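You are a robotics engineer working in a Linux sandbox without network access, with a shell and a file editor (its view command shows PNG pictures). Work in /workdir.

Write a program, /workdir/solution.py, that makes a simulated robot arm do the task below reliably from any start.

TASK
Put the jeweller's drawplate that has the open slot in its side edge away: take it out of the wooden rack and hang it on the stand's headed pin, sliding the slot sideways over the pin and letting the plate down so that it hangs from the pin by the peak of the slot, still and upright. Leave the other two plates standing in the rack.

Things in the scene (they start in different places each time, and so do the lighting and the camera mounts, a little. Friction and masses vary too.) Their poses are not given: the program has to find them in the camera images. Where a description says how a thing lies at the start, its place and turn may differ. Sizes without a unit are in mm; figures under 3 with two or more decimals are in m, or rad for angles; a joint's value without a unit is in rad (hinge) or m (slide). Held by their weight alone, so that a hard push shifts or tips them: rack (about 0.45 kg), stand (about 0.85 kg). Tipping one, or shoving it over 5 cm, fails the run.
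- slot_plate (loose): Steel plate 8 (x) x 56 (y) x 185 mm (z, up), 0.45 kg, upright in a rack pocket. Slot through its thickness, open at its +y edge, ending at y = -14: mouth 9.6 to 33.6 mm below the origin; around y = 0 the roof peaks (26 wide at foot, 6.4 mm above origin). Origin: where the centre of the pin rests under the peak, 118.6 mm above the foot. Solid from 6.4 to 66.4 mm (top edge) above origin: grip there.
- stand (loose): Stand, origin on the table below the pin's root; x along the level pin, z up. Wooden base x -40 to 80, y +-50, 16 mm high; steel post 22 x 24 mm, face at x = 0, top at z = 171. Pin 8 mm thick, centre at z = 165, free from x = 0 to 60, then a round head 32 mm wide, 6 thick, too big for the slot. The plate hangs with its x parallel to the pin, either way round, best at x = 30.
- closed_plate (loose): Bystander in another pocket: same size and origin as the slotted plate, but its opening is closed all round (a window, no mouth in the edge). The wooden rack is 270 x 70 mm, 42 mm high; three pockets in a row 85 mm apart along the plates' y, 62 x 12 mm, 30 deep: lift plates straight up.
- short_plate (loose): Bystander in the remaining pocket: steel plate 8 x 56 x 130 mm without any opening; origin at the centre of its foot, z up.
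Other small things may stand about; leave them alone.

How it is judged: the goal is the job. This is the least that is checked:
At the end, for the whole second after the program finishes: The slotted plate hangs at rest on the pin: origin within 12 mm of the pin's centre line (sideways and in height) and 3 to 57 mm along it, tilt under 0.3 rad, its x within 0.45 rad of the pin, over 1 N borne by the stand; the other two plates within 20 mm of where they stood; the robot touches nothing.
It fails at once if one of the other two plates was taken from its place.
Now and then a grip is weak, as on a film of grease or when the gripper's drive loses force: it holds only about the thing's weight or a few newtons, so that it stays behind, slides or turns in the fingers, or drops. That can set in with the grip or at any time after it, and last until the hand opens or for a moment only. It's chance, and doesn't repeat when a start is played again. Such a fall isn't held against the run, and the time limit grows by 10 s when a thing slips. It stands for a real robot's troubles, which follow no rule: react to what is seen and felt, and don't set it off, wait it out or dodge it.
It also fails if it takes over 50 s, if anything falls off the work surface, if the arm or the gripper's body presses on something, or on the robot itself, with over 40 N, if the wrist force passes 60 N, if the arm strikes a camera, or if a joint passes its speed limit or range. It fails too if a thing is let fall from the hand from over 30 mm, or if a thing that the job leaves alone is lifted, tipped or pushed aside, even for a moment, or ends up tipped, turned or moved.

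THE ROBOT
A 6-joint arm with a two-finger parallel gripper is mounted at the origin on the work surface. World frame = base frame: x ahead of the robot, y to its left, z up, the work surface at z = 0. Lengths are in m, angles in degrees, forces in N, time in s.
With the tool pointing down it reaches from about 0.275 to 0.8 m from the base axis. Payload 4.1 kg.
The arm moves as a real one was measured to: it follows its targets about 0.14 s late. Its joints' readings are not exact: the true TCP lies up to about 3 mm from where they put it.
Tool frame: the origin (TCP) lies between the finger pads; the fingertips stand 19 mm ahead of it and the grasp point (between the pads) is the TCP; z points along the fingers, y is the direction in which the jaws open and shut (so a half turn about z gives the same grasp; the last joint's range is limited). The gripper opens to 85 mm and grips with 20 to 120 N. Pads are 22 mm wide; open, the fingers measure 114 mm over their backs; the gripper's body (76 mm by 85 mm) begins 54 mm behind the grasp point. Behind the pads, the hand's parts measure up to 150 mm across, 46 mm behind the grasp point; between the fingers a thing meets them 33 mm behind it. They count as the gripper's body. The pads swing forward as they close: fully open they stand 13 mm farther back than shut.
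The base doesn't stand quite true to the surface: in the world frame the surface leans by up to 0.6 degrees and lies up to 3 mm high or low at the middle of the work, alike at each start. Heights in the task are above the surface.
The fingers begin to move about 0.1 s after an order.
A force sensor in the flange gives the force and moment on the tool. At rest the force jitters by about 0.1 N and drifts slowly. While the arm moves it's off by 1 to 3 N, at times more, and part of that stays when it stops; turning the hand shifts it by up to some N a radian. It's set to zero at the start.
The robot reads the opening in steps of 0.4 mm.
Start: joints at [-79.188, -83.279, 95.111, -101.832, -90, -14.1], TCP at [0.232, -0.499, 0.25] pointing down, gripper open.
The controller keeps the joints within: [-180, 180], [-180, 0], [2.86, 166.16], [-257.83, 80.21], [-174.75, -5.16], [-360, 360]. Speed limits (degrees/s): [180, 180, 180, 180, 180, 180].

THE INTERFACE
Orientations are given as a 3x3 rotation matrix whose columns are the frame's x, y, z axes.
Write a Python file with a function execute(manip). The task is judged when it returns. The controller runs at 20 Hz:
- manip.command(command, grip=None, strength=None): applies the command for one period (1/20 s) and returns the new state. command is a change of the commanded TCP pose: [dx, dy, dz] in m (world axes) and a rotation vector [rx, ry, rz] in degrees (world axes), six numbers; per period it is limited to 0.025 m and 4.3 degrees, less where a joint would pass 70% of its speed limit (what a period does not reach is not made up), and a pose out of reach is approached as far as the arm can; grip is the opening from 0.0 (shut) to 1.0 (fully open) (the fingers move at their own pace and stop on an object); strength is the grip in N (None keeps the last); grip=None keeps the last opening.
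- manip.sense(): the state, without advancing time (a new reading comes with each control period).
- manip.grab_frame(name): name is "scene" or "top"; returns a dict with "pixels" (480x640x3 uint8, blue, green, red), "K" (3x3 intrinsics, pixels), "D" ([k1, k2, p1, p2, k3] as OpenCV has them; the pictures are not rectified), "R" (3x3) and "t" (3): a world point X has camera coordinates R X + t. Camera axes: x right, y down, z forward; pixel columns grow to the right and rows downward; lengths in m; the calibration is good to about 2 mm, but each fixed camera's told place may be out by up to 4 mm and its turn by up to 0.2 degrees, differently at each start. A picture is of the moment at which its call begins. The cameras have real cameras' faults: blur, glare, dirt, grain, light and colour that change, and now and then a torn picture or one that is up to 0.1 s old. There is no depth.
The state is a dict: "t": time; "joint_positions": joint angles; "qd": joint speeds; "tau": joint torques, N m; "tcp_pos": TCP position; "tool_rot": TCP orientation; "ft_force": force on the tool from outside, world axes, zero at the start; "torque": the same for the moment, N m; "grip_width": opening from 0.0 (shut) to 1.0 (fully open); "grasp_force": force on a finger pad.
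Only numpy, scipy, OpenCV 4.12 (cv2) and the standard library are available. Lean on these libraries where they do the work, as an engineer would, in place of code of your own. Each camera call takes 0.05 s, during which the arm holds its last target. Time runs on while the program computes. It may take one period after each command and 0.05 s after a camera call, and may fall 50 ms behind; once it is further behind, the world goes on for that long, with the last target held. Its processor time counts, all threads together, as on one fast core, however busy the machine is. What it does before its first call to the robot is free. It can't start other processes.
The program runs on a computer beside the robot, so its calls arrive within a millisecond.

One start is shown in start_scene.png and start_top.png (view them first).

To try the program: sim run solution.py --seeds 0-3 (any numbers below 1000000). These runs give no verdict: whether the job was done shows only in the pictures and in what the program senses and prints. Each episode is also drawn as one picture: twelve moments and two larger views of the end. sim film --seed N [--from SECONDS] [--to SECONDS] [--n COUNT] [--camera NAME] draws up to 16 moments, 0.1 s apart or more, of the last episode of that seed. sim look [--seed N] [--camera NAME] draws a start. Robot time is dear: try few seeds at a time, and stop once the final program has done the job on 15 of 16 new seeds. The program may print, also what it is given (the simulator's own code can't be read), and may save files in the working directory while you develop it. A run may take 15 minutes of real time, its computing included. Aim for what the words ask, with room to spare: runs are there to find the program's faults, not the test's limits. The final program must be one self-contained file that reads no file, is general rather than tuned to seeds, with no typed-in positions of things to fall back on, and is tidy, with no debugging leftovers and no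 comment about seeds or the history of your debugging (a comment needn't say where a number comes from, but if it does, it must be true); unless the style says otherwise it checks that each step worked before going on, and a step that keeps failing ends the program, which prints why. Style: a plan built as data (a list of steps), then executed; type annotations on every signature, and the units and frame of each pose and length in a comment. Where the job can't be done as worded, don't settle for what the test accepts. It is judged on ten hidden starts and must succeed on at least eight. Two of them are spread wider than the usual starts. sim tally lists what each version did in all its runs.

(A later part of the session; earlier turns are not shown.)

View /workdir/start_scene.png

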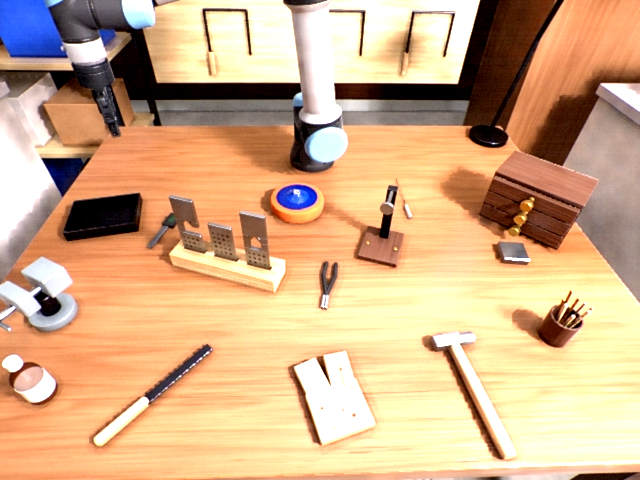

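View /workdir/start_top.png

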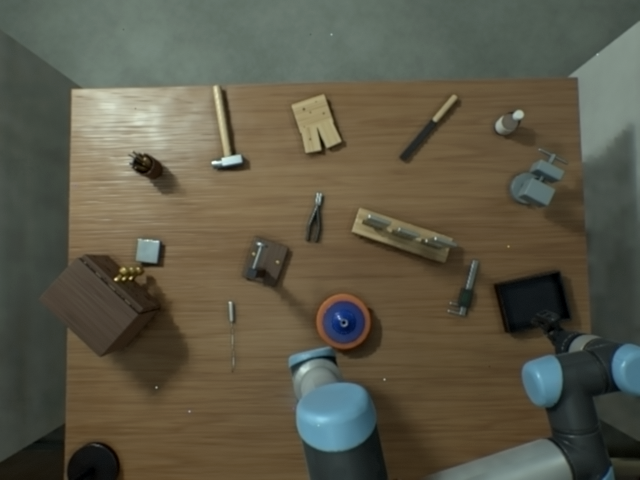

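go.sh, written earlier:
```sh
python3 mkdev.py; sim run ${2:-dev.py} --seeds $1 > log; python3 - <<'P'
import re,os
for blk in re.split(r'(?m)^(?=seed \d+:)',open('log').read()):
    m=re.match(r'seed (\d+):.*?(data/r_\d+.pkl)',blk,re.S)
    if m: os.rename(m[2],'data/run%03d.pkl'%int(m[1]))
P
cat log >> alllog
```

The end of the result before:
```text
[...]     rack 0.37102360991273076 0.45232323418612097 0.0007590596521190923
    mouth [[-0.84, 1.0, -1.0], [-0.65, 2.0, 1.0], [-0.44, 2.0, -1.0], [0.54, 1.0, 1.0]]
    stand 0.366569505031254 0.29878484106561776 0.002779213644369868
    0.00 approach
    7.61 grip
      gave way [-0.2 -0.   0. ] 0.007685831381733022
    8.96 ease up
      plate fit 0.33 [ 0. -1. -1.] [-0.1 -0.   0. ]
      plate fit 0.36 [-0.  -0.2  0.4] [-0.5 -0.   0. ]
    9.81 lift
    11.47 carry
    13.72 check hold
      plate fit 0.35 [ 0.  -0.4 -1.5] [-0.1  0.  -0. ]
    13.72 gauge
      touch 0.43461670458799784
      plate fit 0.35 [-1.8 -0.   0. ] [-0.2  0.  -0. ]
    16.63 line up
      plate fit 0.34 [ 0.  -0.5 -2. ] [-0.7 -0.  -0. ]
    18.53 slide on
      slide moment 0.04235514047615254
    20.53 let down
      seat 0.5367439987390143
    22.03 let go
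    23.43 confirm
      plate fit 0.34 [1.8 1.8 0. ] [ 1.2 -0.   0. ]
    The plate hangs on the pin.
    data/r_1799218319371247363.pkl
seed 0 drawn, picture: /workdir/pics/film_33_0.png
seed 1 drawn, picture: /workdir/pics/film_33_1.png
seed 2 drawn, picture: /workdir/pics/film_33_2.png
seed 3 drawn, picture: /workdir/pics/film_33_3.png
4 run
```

View /workdir/pics/film_33_2.png

```bash
cd /workdir; bash go.sh 4-15; grep -vE "^    [0-9.]+ [a-z ]+$|mouth|data/|rack 0|stand 0|drawn" log | sed -E 's/(\.[0-9]{2})[0-9]+/\1/g; s/peaks.*limit\)://' | tr -s ' ' | tr '\n' '|' | sed 's/seed /\n\nseed /g; s/plate fit/F/g'
```

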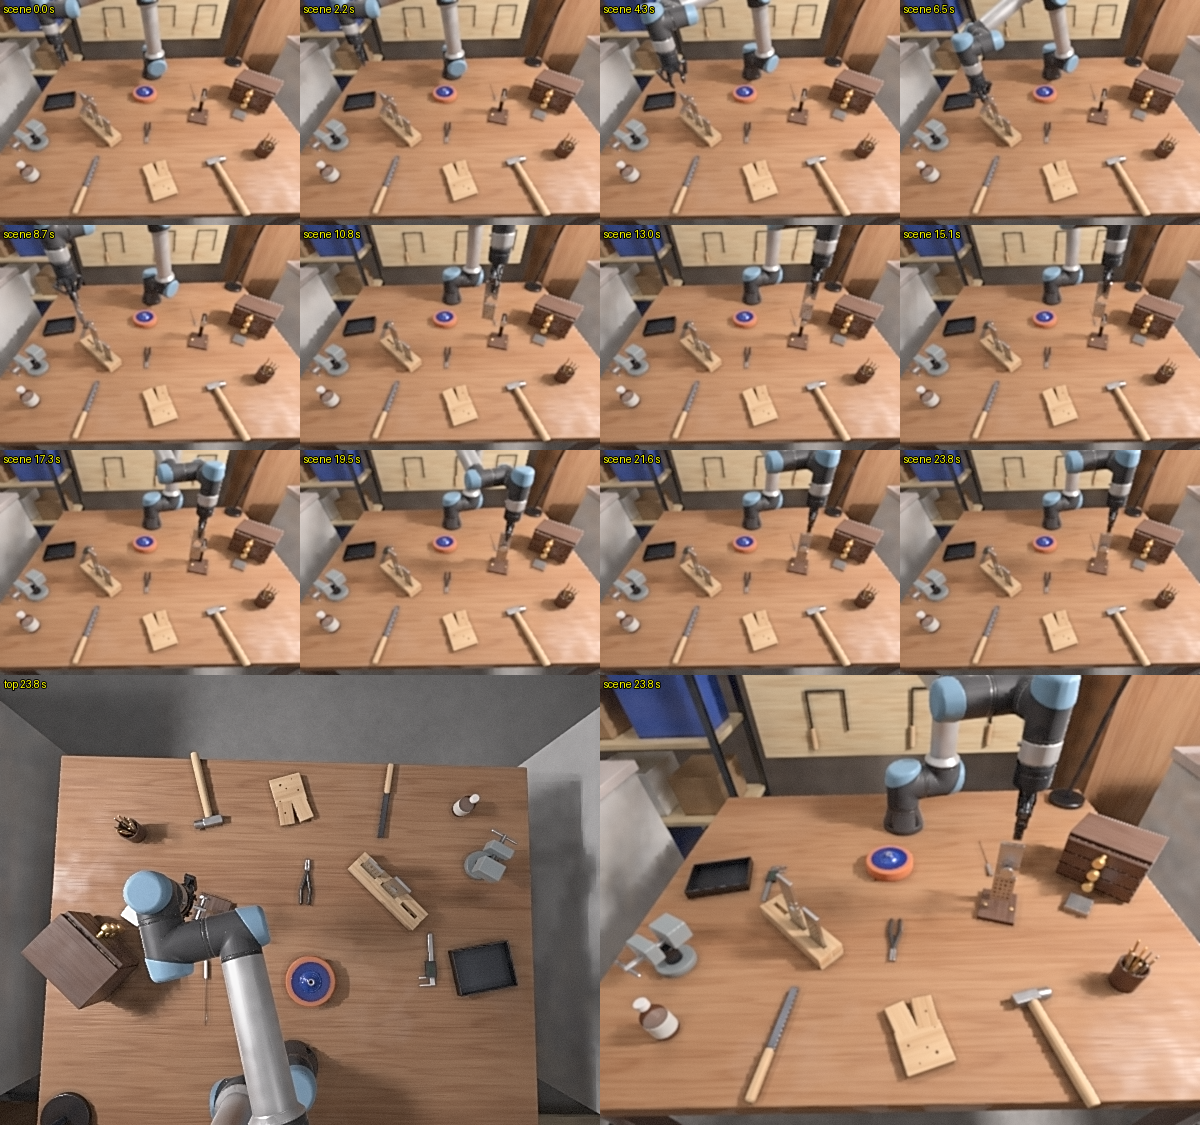

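```text


seed 4: ran (23.08 s, 2.38 s of it while the program computed)| {'wrist_N': 5.21, 'joint_speed': 0.54}| printed:| gave way [-0.2 0.1 0. ] 0.00| F 0.32 [0. 2.7 2.7] [-0.5 -0. 0. ]| F 0.33 [-0. 0.2 0. ] [ 0.3 0. -0. ]| F 0.51 [-0. 3.7 5.8] [-0.2 0. -0. ]| touch 4.95| F 0.48 [-6.2 -0.4 0. ] [ 0. -0. -0.]| F 0.39 [ 0. -0.5 -1.2] [-0.1 -0. 0. ]| slide moment 0.06| seat -0.95| F 0.40 [1.8 0.2 0. ] [ 1.2 0. -0. ]| The plate hangs on the pin.|

seed 5: ran (27.0 s, 2.85 s of it while the program computed)| {'wrist_N': 5.31, 'joint_speed': 0.4}| printed:| gave way [0. 0. 0.] 0.00| F 0.24 [ 0. -1.1 5.4] [0.8 0. 0. ]| F 0.26 [-0. 1.3 -1.4] [-1.3 0. 0. ]| F 0.33 [ 0. 0.5 -0.8] [ 0.5 -0. 0. ]| touch 2.02| F 0.32 [-2.2 -0.9 -0. ] [-0.3 0. 0. ]| F 0.26 [ 0. -1.1 -1. ] [ 0. -0. 0.]| slide moment 0.07| seat -0.36| F 0.29 [-0.3 1. 0. ] [ 0.9 0. -0. ]| The plate hangs on the pin.|

seed 6: ran (23.07 s, 2.17 s of it while the program computed)| {'wrist_N': 5.35, 'joint_speed': 0.46}| printed:| gave way [-0.1 -0. 0. ] 0.00| F 0.30 [ 0. 0.9 -0.4] [-0.9 0. -0. ]| F 0.28 [0. 0.8 0.2] [ 0.1 -0. -0. ]| F 0.43 [-0. -0.1 5.2] [-0.1 0. -0. ]| touch 4.16| F 0.44 [-4.6 1.6 0. ] [ 0. -0. 0.]| F 0.37 [ 0. -0.2 -1.1] [ 0.2 -0. -0. ]| slide moment 0.06| seat -0.95| F 0.35 [ 0.2 -0.8 0. ] [0.7 0. 0. ]| The plate hangs on the pin.|

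seed 7: ran (25.82 s, 2.62 s of it while the program computed)| {'wrist_N': 5.91, 'joint_speed': 0.41}| printed:| gave way [ 0.6 -0.1 0. ] 0.00| F 0.44 [-0. -0.8 4.2] [-0.1 0. -0. ]| F 0.46 [-0. -0.3 -1. ] [-0.1 -0. 0. ]| F 0.49 [ 0. 0. -1.3] [-0.1 0. 0. ]| touch 1.32| F 0.50 [-1.4 -0.3 -0. ] [ 0.3 0. -0. ]| F 0.42 [-0. -0. -1.2] [-0.6 -0. -0. ]| slide moment 0.03| seat -1.13| F 0.44 [0.2 0.8 0. ] [-0.4 -0. 0. ]| The plate hangs on the pin.|

seed 8: ran (23.28 s, 2.08 s of it while the program computed)| {'wrist_N': 6.92, 'joint_speed': 0.44}| printed:| gave way [-0.2 0. 0. ] 0.00| F 0.30 [ 0. -0.8 -2.8] [ 2. -0. 0.]| F 0.29 [-0. 1.4 0.2] [-2.2 0. 0. ]| F 0.47 [0. 2.1 0.7] [-0.1 0. -0. ]| touch 0.22| F 0.45 [-1. 0.6 -0. ] [-0.3 0. 0. ]| F 0.48 [ 0. -0.3 -0.6] [ 0.5 -0. -0. ]| slide moment 0.07| seat 0.37| F 0.43 [0.5 0.3 0. ] [0.2 0. 0. ]| The plate hangs on the pin.|

seed 9: ran (24.68 s, 2.18 s of it while the program computed)| {'wrist_N': 6.49, 'joint_speed': 0.45}| printed:| gave way [-0. 0. 0.] 0.00| F 0.34 [-0. -0.3 -1. ] [0.5 0. 0. ]| F 0.39 [ 0. -0. -3.4] [-0.4 0. 0. ]| F 0.46 [-0. -2.2 -3.3] [ 0.1 0. -0. ]| touch 0.35| F 0.46 [-0.2 0.3 0. ] [ 0. 0. -0.]| F 0.40 [-0. -0.3 -2.3] [ 0.4 -0. -0. ]| F 0.40 [ 0. -0. 0.3] [-0.1 -0. 0. ]| slide moment 0.03| seat -1.96| F 0.40 [1. 0.2 0. ] [ 0.7 0. -0. ]| The plate hangs on the pin.|

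seed 10: ran (23.94 s, 2.69 s of it while the program computed)| {'wrist_N': 5.53, 'joint_speed': 0.6}| printed:| gave way [-0. 0. 0.1] 0.00| F 0.29 [ 0. 1.1 -0.2] [-0.9 0. 0. ]| F 0.32 [-0. -1.2 -0.4] [ 2.4 -0. 0. ]| F 0.43 [-0. 1.6 1.2] [ 0.1 -0. 0. ]| touch 0.01| F 0.40 [ 0. -0.3 -0. ] [ 0.2 -0. -0. ]| F 0.33 [ 0. 0. -1.] [ 0.3 -0. -0. ]| slide moment 0.04| seat 0.46| F 0.32 [ 0.5 -1.2 0. ] [ 0.4 -0. 0. ]| The plate hangs on the pin.|

seed 11: ran (23.35 s, 2.55 s of it while the program computed)| {'wrist_N': 5.54, 'joint_speed': 0.46}| printed:| gave way [ 0. -0. 0.] 0.00| F 0.35 [-0. 3.2 2.6] [-0.6 0. 0. ]| F 0.36 [-0. -0.2 -3. ] [ 0.1 -0. 0. ]| F 0.48 [ 0. -7.6 2.2] [-0.2 0. -0. ]| touch 4.06| F 0.45 [-6.4 0.7 0. ] [0.2 0. 0. ]| F 0.40 [ 0. 0.5 -0.8] [ 0.2 0. -0. ]| slide moment 0.05| seat -0.49| F 0.41 [-0.3 -0.3 -0. ] [-0.5 -0. -0. ]| The plate hangs on the pin.|

seed 12: ran (25.02 s, 3.17 s of it while the program computed)| {'wrist_N': 5.16, 'joint_speed': 0.37}| printed:| gave way [-0. 0. 0.] 0.00| F 0.31 [-0. 0.8 -4. ] [0.4 0. 0. ]| F 0.32 [-0. -0.4 0.2] [-0.2 0. 0. ]| F 0.37 [ 0. 2.5 -0.6] [-0.7 0. -0. ]| touch -0.02| F 0.34 [ 0.4 0.4 -0. ] [ 0.1 -0. -0. ]| F 0.26 [ 0. -0.8 -0.1] [-0.1 0. -0. ]| slide moment 0.05| seat 1.05| F 0.31 [0.8 1.8 0. ] [0.7 0. 0. ]| The plate hangs on the pin.|

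seed 13: ran (26.51 s, 2.66 s of it while the program computed)| {'wrist_N': 6.38, 'joint_speed': 0.31}| printed:| gave way [-0.1 0. 0. ] 0.00| F 0.28 [ 0. -0.3 -1.1] [0.4 0. 0. ]| F 0.27 [-0. -0.2 -3.5] [ 0. 0. -0.]| F 0.36 [ 0. -0.2 -1.3] [-0.3 0. 0. ]| touch 1.81| F 0.32 [-2.2 -1.7 -0. ] [ 0.3 0. -0. ]| F 0.33 [ 0. -0.9 -1.3] [-0.3 -0. 0. ]| slide moment 0.04| seat 0.06| F 0.33 [1.3 0.9 0. ] [ 1.2 0. -0. ]| The plate hangs on the pin.|

seed 14: ran (26.22 s, 2.27 s of it while the program computed)| {'wrist_N': 5.17, 'joint_speed': 0.27}| printed:| gave way [0. 0. 0.] 0.00| F 0.29 [-0. 0.6 -1.2] [-0.1 -0. -0. ]| F 0.31 [-0. -1.7 -0.5] [ 0.5 -0. -0. ]| F 0.39 [-0. -1.6 -0.1] [-0.1 -0. -0. ]| touch 1.01| F 0.39 [-0.8 -0.4 0. ] [ 0.4 -0. -0. ]| F 0.31 [-0. 0.2 -0.8] [-0.1 -0. -0. ]| slide moment 0.04| seat 0.20| F 0.33 [-0.3 -0.8 0. ] [-0.3 0. -0. ]| The plate hangs on the pin.|

seed 15: ran (24.39 s, 2.79 s of it while the program computed)| {'wrist_N': 6.73, 'joint_speed': 0.37}| printed:| gave way [-0.3 -0. 0. ] 0.00| F 0.26 [ 0. -1.3 -1.2] [-0.7 -0. 0. ]| F 0.28 [ 0. 0.6 -0.4] [ 0.7 -0. -0. ]| F 0.42 [ 0. -1.9 1.2] [-0.2 0. -0. ]| touch 0.18| F 0.39 [-1.4 0.3 -0. ] [-0.5 0. 0. ]| F 0.39 [ 0. 0.1 -1. ] [1.2 0. 0. ]| slide moment 0.12| seat -0.66| F 0.38 [ 0.8 -1. 0. ] [ 0.8 -0. -0. ]| The plate hangs on the pin.|12 run|
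```

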